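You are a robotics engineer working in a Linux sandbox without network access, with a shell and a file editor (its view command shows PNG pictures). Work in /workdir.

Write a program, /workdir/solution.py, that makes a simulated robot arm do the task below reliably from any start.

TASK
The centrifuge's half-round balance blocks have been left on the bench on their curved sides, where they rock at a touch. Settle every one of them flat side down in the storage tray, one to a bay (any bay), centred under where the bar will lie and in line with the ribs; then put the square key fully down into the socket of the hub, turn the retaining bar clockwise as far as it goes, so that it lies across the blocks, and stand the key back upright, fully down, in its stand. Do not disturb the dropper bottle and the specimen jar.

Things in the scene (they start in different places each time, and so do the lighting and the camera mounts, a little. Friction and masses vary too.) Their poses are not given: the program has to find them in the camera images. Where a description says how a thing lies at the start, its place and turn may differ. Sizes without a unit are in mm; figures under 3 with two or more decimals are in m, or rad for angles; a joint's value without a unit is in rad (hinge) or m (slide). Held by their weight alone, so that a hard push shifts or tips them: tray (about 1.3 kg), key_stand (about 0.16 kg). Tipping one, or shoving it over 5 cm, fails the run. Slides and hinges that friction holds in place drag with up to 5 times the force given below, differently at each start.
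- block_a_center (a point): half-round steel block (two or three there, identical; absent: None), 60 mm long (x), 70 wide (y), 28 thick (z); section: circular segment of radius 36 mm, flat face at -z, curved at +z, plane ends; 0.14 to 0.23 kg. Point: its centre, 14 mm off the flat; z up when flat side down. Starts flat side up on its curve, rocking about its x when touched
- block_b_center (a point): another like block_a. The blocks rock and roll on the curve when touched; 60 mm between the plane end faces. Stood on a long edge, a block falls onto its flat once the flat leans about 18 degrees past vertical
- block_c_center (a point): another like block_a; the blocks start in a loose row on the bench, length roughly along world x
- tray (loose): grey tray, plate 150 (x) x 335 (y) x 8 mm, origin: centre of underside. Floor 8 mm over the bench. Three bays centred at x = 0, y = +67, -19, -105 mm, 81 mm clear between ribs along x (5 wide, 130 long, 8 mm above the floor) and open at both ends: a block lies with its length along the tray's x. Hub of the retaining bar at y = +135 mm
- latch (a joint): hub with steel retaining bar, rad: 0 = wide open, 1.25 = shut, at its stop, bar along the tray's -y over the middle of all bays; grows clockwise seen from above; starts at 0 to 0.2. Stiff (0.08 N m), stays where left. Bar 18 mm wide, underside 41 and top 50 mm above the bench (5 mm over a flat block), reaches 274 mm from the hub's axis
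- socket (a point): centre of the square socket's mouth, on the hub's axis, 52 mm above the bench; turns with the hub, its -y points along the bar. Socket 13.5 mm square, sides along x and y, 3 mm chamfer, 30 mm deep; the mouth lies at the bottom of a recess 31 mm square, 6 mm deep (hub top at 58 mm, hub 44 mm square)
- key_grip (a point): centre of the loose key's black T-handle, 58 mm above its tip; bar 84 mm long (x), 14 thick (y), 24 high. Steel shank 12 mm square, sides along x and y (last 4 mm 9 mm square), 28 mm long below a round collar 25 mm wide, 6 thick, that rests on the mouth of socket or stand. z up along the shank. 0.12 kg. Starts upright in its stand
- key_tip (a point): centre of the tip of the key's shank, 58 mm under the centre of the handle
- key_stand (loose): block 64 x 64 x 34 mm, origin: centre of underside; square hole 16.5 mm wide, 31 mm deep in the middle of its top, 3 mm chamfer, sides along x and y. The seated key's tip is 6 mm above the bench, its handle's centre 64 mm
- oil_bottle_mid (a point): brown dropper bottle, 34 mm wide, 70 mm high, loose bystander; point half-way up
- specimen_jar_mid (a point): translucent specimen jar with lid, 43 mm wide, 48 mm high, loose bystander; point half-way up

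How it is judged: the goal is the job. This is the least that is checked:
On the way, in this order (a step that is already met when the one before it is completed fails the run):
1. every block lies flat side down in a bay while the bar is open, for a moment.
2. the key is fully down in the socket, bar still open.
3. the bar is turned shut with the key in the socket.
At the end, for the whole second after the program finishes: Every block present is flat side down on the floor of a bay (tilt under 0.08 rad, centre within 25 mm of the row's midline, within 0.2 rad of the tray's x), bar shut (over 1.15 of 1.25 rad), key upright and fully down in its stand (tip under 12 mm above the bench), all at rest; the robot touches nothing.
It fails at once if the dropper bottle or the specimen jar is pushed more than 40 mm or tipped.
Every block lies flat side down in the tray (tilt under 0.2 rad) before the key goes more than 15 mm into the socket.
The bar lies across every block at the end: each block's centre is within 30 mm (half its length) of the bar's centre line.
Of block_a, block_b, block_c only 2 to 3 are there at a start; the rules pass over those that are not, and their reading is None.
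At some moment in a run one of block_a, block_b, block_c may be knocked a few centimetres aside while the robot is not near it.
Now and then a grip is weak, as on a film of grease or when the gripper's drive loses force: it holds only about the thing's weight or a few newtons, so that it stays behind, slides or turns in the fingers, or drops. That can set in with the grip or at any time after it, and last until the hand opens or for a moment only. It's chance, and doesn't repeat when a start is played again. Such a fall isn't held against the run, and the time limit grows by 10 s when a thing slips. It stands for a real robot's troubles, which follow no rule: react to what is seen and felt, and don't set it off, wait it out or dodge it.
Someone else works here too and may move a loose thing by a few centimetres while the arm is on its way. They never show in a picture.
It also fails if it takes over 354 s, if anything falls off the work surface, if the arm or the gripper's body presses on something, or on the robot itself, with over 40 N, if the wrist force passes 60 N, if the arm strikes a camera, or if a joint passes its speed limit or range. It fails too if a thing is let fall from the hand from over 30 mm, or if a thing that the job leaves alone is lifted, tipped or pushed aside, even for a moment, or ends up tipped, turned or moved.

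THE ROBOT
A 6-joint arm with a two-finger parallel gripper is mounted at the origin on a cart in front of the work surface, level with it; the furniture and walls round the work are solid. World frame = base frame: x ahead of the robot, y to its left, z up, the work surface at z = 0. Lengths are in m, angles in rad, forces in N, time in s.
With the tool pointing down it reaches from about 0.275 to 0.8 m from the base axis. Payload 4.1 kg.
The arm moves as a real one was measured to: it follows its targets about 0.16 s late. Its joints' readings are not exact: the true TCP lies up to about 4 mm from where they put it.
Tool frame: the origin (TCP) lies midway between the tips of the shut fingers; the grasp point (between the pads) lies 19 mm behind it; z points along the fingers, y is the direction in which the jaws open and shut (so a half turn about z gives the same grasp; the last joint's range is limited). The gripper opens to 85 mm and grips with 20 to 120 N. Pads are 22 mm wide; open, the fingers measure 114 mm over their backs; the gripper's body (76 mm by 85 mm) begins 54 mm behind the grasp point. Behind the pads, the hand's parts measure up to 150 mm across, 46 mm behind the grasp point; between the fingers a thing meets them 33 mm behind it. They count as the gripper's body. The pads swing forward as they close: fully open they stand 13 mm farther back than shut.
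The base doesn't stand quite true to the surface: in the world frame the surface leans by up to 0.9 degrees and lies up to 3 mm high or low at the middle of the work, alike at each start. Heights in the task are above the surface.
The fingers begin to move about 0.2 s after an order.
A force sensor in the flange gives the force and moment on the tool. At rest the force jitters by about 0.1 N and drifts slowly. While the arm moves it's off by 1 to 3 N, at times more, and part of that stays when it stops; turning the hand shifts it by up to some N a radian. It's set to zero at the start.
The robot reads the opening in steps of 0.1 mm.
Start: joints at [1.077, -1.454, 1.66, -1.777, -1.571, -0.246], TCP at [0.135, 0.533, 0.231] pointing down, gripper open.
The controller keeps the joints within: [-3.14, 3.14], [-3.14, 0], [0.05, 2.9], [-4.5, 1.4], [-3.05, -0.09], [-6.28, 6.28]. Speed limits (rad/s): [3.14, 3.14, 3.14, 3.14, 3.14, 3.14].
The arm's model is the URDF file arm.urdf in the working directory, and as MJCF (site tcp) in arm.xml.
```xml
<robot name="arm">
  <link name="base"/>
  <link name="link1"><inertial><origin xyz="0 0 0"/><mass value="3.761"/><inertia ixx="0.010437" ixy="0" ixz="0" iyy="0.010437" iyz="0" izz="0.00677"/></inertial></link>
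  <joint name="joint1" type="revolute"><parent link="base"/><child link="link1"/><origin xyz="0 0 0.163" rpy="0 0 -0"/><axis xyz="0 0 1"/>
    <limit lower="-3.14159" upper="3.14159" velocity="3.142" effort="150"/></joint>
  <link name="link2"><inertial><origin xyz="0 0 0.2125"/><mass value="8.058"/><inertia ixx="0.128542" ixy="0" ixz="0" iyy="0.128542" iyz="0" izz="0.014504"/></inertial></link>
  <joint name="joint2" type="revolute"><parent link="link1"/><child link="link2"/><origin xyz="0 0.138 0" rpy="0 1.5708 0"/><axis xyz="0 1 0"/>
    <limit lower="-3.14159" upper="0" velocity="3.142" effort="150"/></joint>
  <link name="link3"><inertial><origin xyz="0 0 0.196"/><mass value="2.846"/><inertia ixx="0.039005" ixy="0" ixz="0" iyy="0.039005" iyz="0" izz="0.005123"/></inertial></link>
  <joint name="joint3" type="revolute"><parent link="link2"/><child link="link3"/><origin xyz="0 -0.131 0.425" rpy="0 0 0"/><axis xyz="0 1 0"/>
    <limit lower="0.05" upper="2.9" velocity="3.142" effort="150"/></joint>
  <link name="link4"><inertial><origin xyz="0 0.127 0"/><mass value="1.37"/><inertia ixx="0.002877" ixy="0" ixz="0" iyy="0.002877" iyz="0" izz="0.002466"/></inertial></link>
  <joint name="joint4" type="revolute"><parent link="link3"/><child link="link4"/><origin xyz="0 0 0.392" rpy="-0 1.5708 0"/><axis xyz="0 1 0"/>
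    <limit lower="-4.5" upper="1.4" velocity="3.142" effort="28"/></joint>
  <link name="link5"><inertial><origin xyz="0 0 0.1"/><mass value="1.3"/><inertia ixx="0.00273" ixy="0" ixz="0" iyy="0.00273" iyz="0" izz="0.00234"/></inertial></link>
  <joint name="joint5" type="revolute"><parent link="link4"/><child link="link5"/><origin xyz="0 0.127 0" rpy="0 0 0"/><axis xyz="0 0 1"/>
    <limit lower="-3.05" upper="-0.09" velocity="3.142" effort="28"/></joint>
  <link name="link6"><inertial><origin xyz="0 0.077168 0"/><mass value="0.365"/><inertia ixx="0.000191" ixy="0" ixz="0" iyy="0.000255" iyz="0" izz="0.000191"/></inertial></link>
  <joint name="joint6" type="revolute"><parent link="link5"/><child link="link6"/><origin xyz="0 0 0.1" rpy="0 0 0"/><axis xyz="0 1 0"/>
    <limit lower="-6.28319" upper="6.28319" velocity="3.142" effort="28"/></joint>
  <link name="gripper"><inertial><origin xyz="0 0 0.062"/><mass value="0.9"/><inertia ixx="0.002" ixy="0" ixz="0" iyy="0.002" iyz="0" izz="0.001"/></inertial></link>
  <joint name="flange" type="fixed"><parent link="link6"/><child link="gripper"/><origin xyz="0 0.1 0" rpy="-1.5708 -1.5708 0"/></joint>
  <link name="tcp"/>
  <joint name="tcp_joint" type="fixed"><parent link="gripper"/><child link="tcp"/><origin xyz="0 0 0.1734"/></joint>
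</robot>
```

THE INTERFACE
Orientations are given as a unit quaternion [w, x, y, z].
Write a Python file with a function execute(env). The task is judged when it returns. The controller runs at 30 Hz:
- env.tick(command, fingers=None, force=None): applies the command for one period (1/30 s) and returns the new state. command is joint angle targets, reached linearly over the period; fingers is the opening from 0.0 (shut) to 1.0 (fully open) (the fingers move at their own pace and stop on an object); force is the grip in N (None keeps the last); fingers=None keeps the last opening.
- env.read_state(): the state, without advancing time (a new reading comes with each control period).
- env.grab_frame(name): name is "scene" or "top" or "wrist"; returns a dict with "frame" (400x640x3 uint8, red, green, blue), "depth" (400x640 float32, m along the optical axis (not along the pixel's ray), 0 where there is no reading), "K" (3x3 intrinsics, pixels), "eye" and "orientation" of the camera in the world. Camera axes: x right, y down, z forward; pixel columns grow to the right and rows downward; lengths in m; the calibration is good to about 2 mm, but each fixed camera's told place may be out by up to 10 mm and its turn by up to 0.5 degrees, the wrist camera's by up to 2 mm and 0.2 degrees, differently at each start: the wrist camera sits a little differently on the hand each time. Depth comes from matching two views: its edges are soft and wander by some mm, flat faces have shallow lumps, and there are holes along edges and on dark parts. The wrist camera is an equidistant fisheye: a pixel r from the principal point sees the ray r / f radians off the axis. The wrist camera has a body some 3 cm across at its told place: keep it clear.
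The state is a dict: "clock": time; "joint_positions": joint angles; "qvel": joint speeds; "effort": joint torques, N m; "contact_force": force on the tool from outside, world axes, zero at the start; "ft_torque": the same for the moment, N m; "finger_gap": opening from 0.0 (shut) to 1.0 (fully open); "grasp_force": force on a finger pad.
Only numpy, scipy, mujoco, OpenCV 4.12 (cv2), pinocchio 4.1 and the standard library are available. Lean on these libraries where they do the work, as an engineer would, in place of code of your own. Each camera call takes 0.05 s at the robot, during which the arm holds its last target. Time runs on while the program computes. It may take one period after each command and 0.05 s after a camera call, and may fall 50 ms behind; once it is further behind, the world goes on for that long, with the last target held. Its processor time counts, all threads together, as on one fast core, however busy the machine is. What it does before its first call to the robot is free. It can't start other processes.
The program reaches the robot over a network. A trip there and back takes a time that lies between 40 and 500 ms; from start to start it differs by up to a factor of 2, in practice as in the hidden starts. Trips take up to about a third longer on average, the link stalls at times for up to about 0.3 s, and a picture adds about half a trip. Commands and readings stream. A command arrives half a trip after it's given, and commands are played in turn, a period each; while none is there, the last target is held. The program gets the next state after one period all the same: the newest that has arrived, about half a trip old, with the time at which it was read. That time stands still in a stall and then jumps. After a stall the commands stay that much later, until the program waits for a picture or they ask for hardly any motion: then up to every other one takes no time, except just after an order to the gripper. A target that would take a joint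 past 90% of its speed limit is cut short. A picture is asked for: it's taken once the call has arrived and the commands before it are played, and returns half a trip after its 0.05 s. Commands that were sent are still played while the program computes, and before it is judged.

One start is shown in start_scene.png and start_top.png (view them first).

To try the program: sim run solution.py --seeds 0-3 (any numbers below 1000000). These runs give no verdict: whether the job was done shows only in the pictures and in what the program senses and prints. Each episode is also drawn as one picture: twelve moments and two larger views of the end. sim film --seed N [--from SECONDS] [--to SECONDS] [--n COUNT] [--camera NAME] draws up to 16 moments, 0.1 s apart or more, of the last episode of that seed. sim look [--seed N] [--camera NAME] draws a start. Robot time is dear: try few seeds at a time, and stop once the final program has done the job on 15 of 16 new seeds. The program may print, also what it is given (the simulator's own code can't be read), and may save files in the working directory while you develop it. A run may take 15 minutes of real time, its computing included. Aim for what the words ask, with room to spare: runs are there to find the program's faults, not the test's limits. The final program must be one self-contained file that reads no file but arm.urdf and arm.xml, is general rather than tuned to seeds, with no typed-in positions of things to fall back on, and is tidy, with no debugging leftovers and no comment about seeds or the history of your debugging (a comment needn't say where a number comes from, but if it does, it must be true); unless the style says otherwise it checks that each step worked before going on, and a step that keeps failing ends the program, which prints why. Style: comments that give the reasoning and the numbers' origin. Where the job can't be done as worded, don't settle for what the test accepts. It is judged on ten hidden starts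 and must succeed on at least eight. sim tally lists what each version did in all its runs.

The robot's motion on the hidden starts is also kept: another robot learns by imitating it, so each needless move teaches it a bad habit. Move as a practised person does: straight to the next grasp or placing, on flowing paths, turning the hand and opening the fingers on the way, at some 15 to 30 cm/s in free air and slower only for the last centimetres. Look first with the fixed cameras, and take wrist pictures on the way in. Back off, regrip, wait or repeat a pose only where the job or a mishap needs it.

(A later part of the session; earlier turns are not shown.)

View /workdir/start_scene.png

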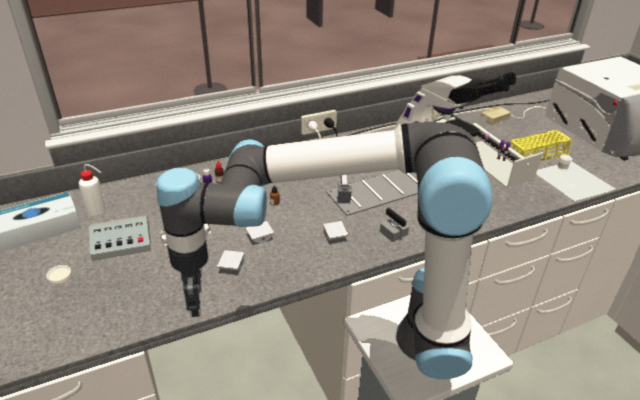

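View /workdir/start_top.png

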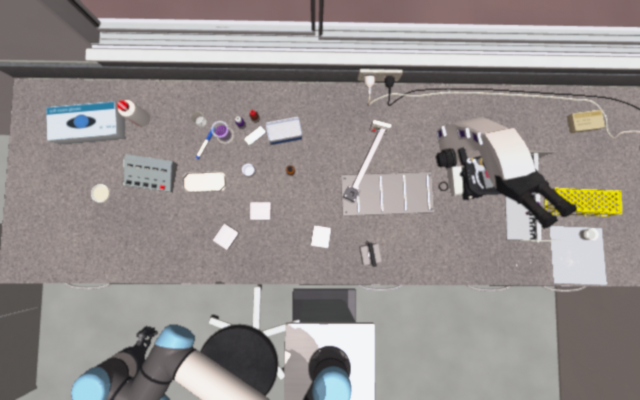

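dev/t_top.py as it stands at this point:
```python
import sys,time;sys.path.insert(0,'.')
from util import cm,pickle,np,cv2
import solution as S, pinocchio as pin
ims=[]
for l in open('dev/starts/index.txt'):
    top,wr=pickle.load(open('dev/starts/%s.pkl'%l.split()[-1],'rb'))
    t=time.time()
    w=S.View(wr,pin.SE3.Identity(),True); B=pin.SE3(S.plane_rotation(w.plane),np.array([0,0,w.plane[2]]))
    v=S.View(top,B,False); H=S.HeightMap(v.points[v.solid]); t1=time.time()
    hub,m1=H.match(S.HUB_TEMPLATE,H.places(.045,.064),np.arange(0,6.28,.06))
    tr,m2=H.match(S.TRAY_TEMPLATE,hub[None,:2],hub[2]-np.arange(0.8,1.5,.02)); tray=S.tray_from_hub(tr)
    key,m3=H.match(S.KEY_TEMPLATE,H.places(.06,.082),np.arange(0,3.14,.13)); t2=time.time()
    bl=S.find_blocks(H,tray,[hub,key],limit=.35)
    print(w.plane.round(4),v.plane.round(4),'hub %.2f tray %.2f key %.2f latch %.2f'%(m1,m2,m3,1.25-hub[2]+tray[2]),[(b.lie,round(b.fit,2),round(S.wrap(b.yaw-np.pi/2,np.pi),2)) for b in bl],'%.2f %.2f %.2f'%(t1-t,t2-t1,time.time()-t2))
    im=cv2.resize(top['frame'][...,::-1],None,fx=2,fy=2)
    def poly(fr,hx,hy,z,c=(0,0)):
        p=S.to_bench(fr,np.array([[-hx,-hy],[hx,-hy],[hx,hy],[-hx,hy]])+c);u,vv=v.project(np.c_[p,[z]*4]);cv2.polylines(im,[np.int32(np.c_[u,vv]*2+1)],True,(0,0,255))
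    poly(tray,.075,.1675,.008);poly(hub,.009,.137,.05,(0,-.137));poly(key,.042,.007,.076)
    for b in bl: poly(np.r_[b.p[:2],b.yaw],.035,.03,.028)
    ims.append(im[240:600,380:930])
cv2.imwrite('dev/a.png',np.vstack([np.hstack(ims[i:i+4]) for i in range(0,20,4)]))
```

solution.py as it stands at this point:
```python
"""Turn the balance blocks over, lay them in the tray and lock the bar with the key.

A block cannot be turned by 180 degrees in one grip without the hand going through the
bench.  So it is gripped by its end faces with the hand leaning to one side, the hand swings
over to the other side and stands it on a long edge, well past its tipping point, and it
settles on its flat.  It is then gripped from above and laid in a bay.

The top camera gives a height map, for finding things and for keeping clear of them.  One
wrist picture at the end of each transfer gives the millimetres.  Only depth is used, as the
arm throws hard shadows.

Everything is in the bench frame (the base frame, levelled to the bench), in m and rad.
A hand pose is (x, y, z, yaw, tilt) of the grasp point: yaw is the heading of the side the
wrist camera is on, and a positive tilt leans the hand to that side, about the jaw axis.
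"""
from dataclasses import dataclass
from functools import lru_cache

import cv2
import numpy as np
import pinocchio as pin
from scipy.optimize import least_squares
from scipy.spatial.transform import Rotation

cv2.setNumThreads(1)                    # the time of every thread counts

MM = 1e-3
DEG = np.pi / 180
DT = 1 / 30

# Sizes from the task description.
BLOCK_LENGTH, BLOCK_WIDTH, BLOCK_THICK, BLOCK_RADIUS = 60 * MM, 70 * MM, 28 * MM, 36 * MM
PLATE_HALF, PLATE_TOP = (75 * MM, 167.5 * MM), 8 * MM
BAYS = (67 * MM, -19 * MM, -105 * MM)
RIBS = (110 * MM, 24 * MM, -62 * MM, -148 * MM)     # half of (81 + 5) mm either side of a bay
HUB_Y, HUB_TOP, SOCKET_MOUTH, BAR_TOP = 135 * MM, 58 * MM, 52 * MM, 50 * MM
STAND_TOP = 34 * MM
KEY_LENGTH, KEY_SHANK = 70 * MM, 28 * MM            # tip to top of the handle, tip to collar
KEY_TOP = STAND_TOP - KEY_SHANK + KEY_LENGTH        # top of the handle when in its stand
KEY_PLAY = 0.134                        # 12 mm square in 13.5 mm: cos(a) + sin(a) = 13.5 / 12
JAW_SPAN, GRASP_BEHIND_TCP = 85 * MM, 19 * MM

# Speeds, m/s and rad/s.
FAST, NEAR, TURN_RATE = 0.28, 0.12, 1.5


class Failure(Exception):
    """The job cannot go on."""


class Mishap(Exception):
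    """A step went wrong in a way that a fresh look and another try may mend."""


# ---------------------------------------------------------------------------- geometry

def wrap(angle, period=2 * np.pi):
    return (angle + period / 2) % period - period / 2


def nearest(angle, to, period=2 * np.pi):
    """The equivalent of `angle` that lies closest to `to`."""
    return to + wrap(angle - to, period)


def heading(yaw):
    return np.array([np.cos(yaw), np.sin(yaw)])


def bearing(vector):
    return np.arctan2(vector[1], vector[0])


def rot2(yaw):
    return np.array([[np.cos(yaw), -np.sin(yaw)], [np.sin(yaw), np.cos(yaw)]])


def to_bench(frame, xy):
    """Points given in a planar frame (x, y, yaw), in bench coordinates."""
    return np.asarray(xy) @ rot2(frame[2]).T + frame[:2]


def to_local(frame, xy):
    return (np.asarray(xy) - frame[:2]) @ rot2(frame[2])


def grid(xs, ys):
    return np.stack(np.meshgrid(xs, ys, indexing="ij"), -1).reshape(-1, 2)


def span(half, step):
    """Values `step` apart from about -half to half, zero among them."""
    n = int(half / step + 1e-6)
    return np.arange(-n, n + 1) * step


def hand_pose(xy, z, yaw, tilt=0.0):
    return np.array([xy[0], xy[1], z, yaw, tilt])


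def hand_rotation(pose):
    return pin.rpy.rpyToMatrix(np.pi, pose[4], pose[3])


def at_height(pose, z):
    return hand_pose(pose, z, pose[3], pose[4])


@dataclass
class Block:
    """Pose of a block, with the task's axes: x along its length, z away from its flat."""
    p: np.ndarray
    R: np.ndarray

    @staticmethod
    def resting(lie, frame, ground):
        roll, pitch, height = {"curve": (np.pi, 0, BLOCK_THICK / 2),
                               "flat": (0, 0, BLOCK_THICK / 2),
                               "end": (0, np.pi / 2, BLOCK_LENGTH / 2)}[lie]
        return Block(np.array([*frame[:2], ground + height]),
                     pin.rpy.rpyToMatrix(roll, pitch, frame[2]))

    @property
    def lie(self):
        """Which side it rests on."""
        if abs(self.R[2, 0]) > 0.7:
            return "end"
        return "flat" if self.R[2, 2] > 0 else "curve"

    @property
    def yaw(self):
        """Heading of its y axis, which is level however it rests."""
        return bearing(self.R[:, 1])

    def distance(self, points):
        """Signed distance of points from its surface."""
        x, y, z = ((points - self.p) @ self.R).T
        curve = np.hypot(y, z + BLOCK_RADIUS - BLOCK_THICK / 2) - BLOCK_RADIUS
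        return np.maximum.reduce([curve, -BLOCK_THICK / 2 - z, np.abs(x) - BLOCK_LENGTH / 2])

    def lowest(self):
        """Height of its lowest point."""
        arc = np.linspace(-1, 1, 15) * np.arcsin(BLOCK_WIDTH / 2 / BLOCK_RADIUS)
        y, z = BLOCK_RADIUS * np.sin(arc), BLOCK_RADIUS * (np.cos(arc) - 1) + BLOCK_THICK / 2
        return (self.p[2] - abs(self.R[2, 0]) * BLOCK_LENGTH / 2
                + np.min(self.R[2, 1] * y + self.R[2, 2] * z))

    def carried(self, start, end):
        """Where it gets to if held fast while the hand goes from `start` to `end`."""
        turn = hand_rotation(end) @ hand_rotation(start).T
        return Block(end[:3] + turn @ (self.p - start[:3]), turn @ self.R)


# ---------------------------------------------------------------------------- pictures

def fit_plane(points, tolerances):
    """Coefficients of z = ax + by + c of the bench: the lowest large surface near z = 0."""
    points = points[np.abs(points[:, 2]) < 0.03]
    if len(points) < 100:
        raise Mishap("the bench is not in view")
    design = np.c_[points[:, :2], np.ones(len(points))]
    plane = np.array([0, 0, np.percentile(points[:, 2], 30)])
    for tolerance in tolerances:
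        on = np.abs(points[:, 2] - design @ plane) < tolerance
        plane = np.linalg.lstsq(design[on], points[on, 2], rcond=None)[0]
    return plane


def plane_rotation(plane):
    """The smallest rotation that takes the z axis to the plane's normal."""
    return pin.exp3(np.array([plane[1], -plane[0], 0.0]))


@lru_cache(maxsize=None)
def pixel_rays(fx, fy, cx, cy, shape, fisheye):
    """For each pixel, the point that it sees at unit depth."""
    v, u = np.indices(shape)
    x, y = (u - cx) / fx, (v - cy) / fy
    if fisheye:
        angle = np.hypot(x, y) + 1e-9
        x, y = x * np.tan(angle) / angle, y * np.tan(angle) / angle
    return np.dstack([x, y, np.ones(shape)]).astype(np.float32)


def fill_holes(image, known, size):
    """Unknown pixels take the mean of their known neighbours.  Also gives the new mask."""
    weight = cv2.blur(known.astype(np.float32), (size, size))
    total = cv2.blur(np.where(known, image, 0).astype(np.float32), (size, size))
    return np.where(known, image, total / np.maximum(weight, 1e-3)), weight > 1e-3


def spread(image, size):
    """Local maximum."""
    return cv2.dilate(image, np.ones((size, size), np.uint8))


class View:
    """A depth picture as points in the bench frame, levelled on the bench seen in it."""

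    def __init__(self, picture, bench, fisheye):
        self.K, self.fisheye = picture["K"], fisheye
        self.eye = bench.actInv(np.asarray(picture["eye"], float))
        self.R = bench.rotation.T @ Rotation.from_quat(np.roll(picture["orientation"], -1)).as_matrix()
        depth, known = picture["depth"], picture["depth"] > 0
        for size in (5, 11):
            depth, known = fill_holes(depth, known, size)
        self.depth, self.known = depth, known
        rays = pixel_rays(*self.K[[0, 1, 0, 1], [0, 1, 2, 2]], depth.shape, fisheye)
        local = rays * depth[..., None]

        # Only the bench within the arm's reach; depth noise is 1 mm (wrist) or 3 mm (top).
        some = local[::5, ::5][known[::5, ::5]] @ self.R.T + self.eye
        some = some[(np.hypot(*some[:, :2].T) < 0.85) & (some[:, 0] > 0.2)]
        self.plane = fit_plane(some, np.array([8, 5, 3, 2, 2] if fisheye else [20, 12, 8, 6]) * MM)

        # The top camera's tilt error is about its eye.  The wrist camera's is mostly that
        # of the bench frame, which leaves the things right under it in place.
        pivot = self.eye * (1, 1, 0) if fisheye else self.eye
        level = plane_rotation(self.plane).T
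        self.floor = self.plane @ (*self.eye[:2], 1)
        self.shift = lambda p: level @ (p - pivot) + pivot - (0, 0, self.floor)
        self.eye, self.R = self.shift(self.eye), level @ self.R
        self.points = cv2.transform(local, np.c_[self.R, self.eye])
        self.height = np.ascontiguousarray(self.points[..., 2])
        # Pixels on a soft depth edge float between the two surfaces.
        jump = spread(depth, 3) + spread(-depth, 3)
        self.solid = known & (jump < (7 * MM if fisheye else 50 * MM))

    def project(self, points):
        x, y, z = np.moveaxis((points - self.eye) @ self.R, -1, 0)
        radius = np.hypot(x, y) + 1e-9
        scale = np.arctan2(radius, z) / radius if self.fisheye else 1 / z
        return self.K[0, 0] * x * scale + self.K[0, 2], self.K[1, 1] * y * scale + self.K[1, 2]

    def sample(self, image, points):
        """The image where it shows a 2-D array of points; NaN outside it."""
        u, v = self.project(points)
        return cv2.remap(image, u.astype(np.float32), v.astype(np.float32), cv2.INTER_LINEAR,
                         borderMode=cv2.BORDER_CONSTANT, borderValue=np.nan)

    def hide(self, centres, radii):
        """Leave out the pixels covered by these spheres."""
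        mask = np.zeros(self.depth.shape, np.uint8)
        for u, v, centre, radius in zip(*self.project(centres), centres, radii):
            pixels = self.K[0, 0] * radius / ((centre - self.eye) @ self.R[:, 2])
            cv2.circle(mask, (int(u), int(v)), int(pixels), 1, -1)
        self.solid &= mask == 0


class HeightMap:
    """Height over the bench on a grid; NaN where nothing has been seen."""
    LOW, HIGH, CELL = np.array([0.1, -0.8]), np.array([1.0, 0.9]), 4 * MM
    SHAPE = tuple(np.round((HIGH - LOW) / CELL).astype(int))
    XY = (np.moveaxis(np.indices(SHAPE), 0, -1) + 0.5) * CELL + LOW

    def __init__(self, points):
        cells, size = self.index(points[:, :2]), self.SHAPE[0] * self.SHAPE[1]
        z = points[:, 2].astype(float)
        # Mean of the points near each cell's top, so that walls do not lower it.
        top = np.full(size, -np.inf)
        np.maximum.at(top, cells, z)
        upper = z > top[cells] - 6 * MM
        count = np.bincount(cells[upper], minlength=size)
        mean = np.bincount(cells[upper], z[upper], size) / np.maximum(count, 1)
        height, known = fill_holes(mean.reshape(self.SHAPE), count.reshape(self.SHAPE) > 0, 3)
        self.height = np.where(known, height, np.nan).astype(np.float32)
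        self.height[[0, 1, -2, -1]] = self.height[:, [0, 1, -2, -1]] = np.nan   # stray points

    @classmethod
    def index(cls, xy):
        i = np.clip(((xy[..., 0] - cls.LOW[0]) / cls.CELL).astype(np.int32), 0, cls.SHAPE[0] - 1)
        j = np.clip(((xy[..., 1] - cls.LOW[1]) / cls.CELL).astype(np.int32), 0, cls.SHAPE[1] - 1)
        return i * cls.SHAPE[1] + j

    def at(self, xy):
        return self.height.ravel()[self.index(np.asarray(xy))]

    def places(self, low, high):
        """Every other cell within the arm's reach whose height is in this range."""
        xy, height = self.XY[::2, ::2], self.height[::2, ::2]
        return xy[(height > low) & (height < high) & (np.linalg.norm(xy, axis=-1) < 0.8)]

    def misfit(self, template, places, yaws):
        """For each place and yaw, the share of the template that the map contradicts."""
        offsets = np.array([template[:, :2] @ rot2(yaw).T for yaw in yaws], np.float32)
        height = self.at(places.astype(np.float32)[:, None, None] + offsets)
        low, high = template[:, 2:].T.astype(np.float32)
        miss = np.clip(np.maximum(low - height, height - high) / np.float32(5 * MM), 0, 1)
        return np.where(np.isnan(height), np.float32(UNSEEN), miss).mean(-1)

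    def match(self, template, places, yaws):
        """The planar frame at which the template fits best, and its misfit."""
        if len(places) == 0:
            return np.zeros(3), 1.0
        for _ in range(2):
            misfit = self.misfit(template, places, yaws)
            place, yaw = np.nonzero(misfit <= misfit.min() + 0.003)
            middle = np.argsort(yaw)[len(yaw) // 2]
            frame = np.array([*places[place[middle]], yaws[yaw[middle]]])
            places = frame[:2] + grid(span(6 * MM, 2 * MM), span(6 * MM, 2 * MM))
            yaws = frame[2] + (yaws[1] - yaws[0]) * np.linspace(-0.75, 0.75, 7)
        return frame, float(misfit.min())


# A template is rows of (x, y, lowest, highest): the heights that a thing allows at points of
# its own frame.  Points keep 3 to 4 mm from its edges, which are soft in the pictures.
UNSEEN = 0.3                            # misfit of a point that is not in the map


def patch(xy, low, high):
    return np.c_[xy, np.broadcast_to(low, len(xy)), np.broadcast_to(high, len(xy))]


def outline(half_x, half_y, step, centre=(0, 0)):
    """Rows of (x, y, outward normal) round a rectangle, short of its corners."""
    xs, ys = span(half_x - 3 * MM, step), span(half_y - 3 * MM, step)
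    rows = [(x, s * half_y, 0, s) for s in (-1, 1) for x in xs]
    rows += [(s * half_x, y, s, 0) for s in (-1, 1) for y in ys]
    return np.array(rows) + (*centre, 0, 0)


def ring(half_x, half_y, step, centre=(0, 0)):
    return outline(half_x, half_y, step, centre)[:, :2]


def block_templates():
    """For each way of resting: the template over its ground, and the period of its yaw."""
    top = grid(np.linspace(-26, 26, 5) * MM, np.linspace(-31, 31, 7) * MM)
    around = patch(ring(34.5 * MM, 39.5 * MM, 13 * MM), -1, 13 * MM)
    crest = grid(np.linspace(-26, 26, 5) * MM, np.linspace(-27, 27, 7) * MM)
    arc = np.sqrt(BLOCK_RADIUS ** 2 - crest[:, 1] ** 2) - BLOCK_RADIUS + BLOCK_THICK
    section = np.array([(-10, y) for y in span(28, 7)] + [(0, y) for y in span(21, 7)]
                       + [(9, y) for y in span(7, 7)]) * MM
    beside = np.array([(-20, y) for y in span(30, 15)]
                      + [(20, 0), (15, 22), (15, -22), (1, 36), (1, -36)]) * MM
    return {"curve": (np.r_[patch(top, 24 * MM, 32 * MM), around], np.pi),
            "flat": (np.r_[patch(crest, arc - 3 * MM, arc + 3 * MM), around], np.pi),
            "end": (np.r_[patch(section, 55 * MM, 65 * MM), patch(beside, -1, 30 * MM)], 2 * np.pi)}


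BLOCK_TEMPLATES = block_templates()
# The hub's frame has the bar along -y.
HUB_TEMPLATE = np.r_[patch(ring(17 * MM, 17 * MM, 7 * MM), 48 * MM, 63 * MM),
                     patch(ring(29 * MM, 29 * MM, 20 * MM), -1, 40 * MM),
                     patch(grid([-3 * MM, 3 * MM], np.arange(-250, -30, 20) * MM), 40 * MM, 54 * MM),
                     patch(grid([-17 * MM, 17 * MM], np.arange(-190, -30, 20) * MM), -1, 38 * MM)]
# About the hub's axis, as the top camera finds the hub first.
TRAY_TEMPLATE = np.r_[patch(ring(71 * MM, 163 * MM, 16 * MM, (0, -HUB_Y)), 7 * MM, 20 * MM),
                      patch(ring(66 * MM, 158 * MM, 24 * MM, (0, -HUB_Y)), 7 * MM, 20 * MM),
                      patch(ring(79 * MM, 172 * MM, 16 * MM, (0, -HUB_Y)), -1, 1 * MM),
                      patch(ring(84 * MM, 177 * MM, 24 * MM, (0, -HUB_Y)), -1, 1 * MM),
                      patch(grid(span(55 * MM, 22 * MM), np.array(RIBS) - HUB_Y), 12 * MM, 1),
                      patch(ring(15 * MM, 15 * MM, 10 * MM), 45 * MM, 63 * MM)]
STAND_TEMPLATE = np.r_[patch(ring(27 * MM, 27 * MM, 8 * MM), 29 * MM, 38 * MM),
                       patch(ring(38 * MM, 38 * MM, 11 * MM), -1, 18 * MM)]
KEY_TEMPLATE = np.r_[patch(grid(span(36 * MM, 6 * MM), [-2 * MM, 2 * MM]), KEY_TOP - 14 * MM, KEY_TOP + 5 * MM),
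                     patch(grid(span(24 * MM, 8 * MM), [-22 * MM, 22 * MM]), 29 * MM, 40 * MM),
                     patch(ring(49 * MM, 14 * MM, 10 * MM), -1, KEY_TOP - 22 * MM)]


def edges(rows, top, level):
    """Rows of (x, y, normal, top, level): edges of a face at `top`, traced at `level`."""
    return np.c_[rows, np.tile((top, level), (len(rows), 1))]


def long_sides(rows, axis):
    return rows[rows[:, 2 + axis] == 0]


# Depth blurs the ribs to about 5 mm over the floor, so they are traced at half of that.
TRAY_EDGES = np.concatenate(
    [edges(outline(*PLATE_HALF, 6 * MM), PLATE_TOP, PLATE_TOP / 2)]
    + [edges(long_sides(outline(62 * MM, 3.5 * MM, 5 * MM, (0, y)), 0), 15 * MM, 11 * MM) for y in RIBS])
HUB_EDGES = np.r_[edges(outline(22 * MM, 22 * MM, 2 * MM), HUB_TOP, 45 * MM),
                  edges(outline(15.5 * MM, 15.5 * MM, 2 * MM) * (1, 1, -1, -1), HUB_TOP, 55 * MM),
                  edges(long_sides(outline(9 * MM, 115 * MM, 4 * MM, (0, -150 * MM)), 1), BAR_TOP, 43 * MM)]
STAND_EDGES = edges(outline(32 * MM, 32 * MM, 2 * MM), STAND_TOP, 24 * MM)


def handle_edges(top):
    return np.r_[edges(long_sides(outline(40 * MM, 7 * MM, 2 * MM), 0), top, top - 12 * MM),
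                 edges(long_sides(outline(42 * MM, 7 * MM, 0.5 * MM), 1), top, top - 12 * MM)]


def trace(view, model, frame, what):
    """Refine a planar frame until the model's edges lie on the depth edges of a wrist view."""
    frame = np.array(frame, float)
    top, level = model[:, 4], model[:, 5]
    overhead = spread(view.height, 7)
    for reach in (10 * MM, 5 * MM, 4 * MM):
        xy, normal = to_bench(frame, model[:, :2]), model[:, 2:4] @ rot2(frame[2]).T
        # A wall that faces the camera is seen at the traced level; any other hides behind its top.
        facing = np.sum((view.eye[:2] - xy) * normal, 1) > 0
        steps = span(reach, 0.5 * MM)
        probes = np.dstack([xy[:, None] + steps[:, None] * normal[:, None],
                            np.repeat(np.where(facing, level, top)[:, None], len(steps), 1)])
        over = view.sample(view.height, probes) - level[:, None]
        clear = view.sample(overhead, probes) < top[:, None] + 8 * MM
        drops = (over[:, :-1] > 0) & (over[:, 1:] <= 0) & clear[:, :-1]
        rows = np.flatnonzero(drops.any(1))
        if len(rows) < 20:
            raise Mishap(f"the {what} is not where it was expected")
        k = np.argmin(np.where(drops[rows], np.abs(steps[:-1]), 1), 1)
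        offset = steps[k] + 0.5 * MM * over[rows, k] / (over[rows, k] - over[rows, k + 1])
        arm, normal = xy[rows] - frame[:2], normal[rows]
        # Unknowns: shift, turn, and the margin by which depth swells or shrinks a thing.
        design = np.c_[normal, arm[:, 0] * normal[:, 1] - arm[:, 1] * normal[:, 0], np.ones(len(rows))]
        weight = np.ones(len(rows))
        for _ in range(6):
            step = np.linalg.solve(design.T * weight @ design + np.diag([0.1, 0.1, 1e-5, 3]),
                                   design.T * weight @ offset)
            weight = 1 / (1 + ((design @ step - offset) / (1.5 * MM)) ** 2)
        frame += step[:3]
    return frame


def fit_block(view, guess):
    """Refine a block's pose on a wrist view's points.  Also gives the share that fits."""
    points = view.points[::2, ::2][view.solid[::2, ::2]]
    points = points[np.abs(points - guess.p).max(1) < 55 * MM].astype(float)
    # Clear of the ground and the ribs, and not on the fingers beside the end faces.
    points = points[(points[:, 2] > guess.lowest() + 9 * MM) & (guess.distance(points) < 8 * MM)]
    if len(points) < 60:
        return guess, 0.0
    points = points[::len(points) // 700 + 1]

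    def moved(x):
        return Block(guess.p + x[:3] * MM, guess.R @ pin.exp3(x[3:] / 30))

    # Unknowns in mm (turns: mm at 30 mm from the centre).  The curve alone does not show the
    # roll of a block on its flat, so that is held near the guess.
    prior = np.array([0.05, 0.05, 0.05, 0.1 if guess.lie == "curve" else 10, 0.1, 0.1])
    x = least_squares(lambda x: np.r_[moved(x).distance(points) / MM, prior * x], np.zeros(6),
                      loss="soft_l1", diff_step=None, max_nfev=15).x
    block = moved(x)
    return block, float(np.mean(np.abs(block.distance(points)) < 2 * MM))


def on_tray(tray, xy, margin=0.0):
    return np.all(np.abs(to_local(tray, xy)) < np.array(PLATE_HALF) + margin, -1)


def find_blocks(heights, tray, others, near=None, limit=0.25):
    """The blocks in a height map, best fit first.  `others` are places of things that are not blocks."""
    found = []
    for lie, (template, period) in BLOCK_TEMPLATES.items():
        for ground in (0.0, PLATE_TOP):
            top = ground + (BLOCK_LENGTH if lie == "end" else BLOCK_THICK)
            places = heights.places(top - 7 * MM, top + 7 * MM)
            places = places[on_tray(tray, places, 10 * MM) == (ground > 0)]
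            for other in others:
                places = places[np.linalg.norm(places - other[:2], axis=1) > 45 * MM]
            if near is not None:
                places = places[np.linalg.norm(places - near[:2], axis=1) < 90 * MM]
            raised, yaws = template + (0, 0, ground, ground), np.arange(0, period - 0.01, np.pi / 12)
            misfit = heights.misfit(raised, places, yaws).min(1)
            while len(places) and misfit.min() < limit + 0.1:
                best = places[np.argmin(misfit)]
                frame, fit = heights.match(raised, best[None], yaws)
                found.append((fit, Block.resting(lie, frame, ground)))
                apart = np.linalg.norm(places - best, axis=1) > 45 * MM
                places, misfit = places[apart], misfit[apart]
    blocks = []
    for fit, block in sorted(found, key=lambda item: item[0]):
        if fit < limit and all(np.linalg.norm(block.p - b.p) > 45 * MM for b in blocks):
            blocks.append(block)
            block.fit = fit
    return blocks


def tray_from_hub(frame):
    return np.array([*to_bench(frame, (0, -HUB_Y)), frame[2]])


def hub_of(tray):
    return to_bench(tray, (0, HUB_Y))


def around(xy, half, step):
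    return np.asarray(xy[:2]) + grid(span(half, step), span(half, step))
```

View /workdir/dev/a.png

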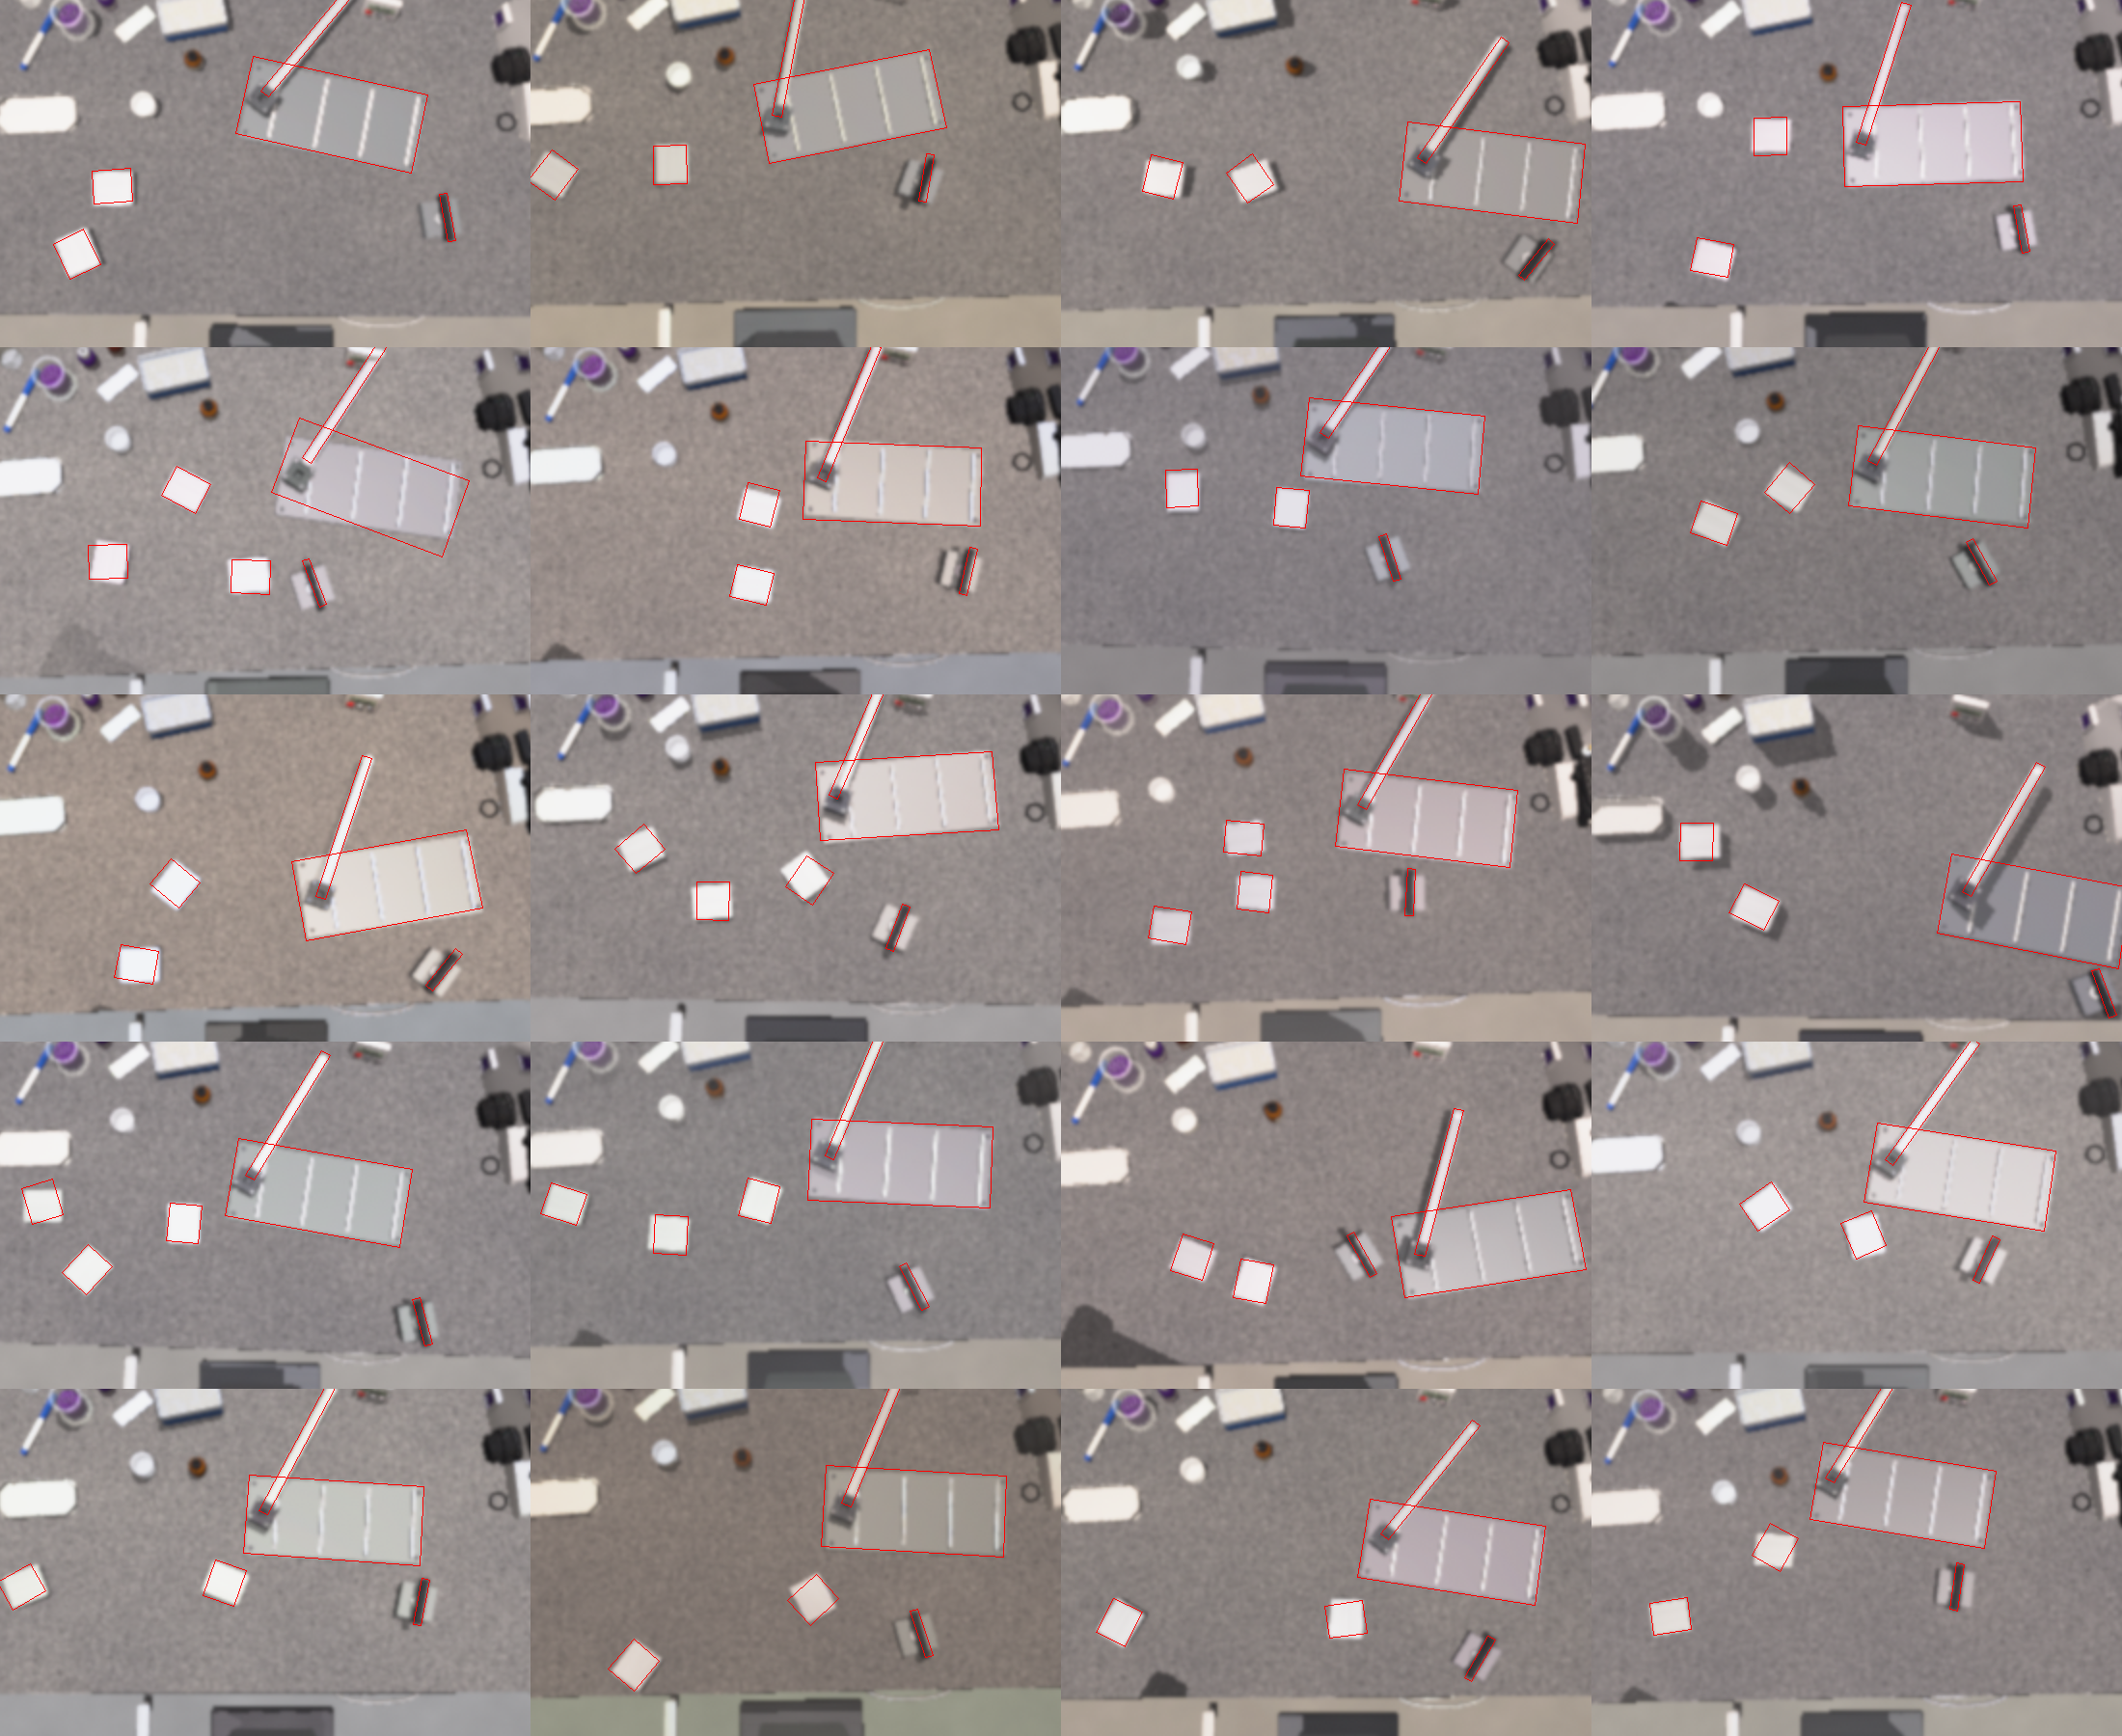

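```bash
cd /workdir; python3 - <<'E'
s=open('solution.py').read()
s=s.replace('''        self.depth, self.known = depth, known
''','''        self.depth = depth
        self.grey = cv2.cvtColor(picture["frame"], cv2.COLOR_RGB2GRAY).astype(np.float32)
''')
s=s.replace('''def fit_block(view''','''def match_picture(view, rectangles, z, place, reach, yaws):
    """The planar frame at which a drawing best matches the picture of the plane at height z.

    For the top camera, whose depth is too soft to show a thing's turn.  The drawing is a list
    of (centre y, half x, half y, brightness), the largest first, on a dark ground.
    """
    cell = 2 * MM
    best = (-np.inf, None)
    half = np.array(rectangles[0][1:3]) + 10 * MM
    xs, ys = (span(h, cell) for h in half)
    drawing = np.zeros((len(xs), len(ys)), np.float32)
    for y, half_x, half_y, brightness in rectangles:
        drawing[np.ix_(np.abs(xs) <= half_x, np.abs(ys - y) <= half_y)] = brightness
    shifts = span(reach, cell)
    xs, ys = (span(h + shifts[-1], cell) for h in half)
    local = grid(xs, ys)
    for yaw in yaws:
        frame = np.array([*place[:2], yaw])
        points = np.c_[to_bench(frame, local), np.full(len(local), z)].reshape(len(xs), len(ys), 3)
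        image = np.nan_to_num(view.sample(view.grey, points))
        _, score, _, (j, i) = cv2.minMaxLoc(cv2.matchTemplate(image, drawing, cv2.TM_CCOEFF_NORMED))
        if score > best[0]:
            best = score, np.array([*to_bench(frame, (shifts[i], shifts[j])), yaw])
    return best[1]


BLOCK_DRAWING = [(0, BLOCK_LENGTH / 2, BLOCK_WIDTH / 2, 1)]
TRAY_DRAWING = [(0, *PLATE_HALF, 0.4)] + [(y, 65 * MM, 3 * MM, 1) for y in RIBS] + [(HUB_Y, 20 * MM, 20 * MM, -0.2)]


def fit_block(view''')
s=s.replace('''patch(ring(17 * MM, 17 * MM, 7 * MM), 48 * MM, 63 * MM),
                     patch(ring(29 * MM, 29 * MM, 20 * MM), -1, 40 * MM),''','''patch(ring(16 * MM, 16 * MM, 4 * MM), 42 * MM, 63 * MM),
                     patch(ring(31 * MM, 31 * MM, 20 * MM), -1, 38 * MM),''')
s=s.replace("np.arange(-250, -30, 20) * MM), 40 * MM, 54 * MM)","np.arange(-250, -30, 20) * MM), 36 * MM, 54 * MM)")
open('solution.py','w').write(s)
t=open('dev/t_top.py').read()
t=t.replace("H.places(.045,.064)","H.places(.04,.064)")
t=t.replace("tray=S.tray_from_hub(tr)","tray=S.tray_from_hub(tr);tray0=tray;tray=S.match_picture(v,S.TRAY_DRAWING,.012,tray,.024,tray[2]+S.span(.12,.02));print((tray-tray0).round(3),end='')")
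t=t.replace("    print(w.plane","    bl=[S.Block.resting('curve',S.match_picture(v,S.BLOCK_DRAWING,.028,b.p,.012,np.arange(0,3.14,.08)),0) for b in bl]\n    print(w.plane").replace("(b.lie,round(b.fit,2),round(S.wrap(b.yaw-np.pi/2,np.pi),2))","'%.2f'%S.wrap(b.yaw-np.pi/2,np.pi)").replace("w.plane.round(4),v.plane.round(4),","")
open('dev/t_top.py','w').write(t)
E
python3 dev/t_top.py
```

View /workdir/dev/a.png

```text
[-0.003 -0.004  0.02 ]hub 0.03 tray 0.26 key 0.00 latch 0.15 ['-1.14', '0.00'] 0.04 0.06 0.04
[-0.002 -0.     0.02 ]hub 0.06 tray 0.27 key 0.06 latch 0.07 ['-1.54', '-0.50'] 0.02 0.05 0.04
[-0.002  0.    -0.02 ]hub 0.01 tray 0.28 key 0.05 latch 0.13 ['-0.18', '0.32'] 0.02 0.05 0.05
[ 0.    -0.004  0.02 ]hub 0.06 tray 0.29 key 0.02 latch 0.04 ['-0.02', '-0.26'] 0.02 0.05 0.04
[-0.001 -0.004  0.04 ]hub 0.02 tray 0.30 key 0.08 latch 0.11 ['1.36', '-0.50', '0.00'] 0.03 0.05 0.07
[-0.004 -0.002  0.   ]hub 0.10 tray 0.28 key 0.01 latch -0.00 ['-0.26', '-0.18'] 0.02 0.04 0.05
[-0.004 -0.002  0.04 ]hub 0.01 tray 0.26 key 0.01 latch 0.20 ['1.44', '-1.54'] 0.02 0.04 0.05
[ 0.002 -0.002  0.04 ]hub 0.06 tray 0.28 key 0.06 latch 0.09 ['-0.50', '-0.50'] 0.02 0.04 0.05
[-0.002 -0.004  0.   ]hub 0.02 tray 0.28 key 0.02 latch 0.15 ['0.00', '0.88'] 0.02 0.06 0.04
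[-0.002 -0.004  0.04 ]hub 0.04 tray 0.28 key 0.05 latch 0.15 ['0.08', '-0.90', '0.40'] 0.02 0.04 0.06
[-0.005 -0.003  0.   ]hub 0.03 tray 0.32 key 0.06 latch 0.08 ['-0.02', '-0.10', '0.08'] 0.02 0.05 0.07
[0.002 0.002 0.   ]hub 0.01 tray 0.27 key 0.05 latch 0.03 ['0.08', '-0.34'] 0.02 0.05 0.05
[-0.002 -0.002  0.02 ]hub 0.05 tray 0.28 key 0.03 latch 0.06 ['0.88', '0.00', '-1.54'] 0.02 0.05 0.07
[-0.002  0.     0.02 ]hub 0.02 tray 0.29 key 0.04 latch 0.02 ['-0.26', '1.20', '-0.10'] 0.02 0.04 0.07
[-0.001 -0.004 -0.02 ]hub 0.01 tray 0.28 key 0.12 latch 0.11 ['-0.42', '1.20'] 0.02 0.06 0.04
[-0.001 -0.006 -0.02 ]hub 0.01 tray 0.24 key 0.02 latch 0.10 ['0.64', '-1.38'] 0.03 0.05 0.04
[-0.    -0.002  0.02 ]hub 0.04 tray 0.28 key 0.04 latch 0.14 ['-0.42', '0.40'] 0.02 0.05 0.04
[0.   0.   0.06]hub 0.01 tray 0.28 key 0.06 latch 0.05 ['0.96', '-1.06'] 0.02 0.05 0.04
[-0.001 -0.006  0.   ]hub 0.04 tray 0.29 key 0.05 latch 0.18 ['1.04', '1.52'] 0.02 0.04 0.04
[-0.002 -0.002 -0.02 ]hub 0.02 tray 0.31 key 0.07 latch 0.05 ['-0.10', '0.16'] 0.02 0.05 0.04
```

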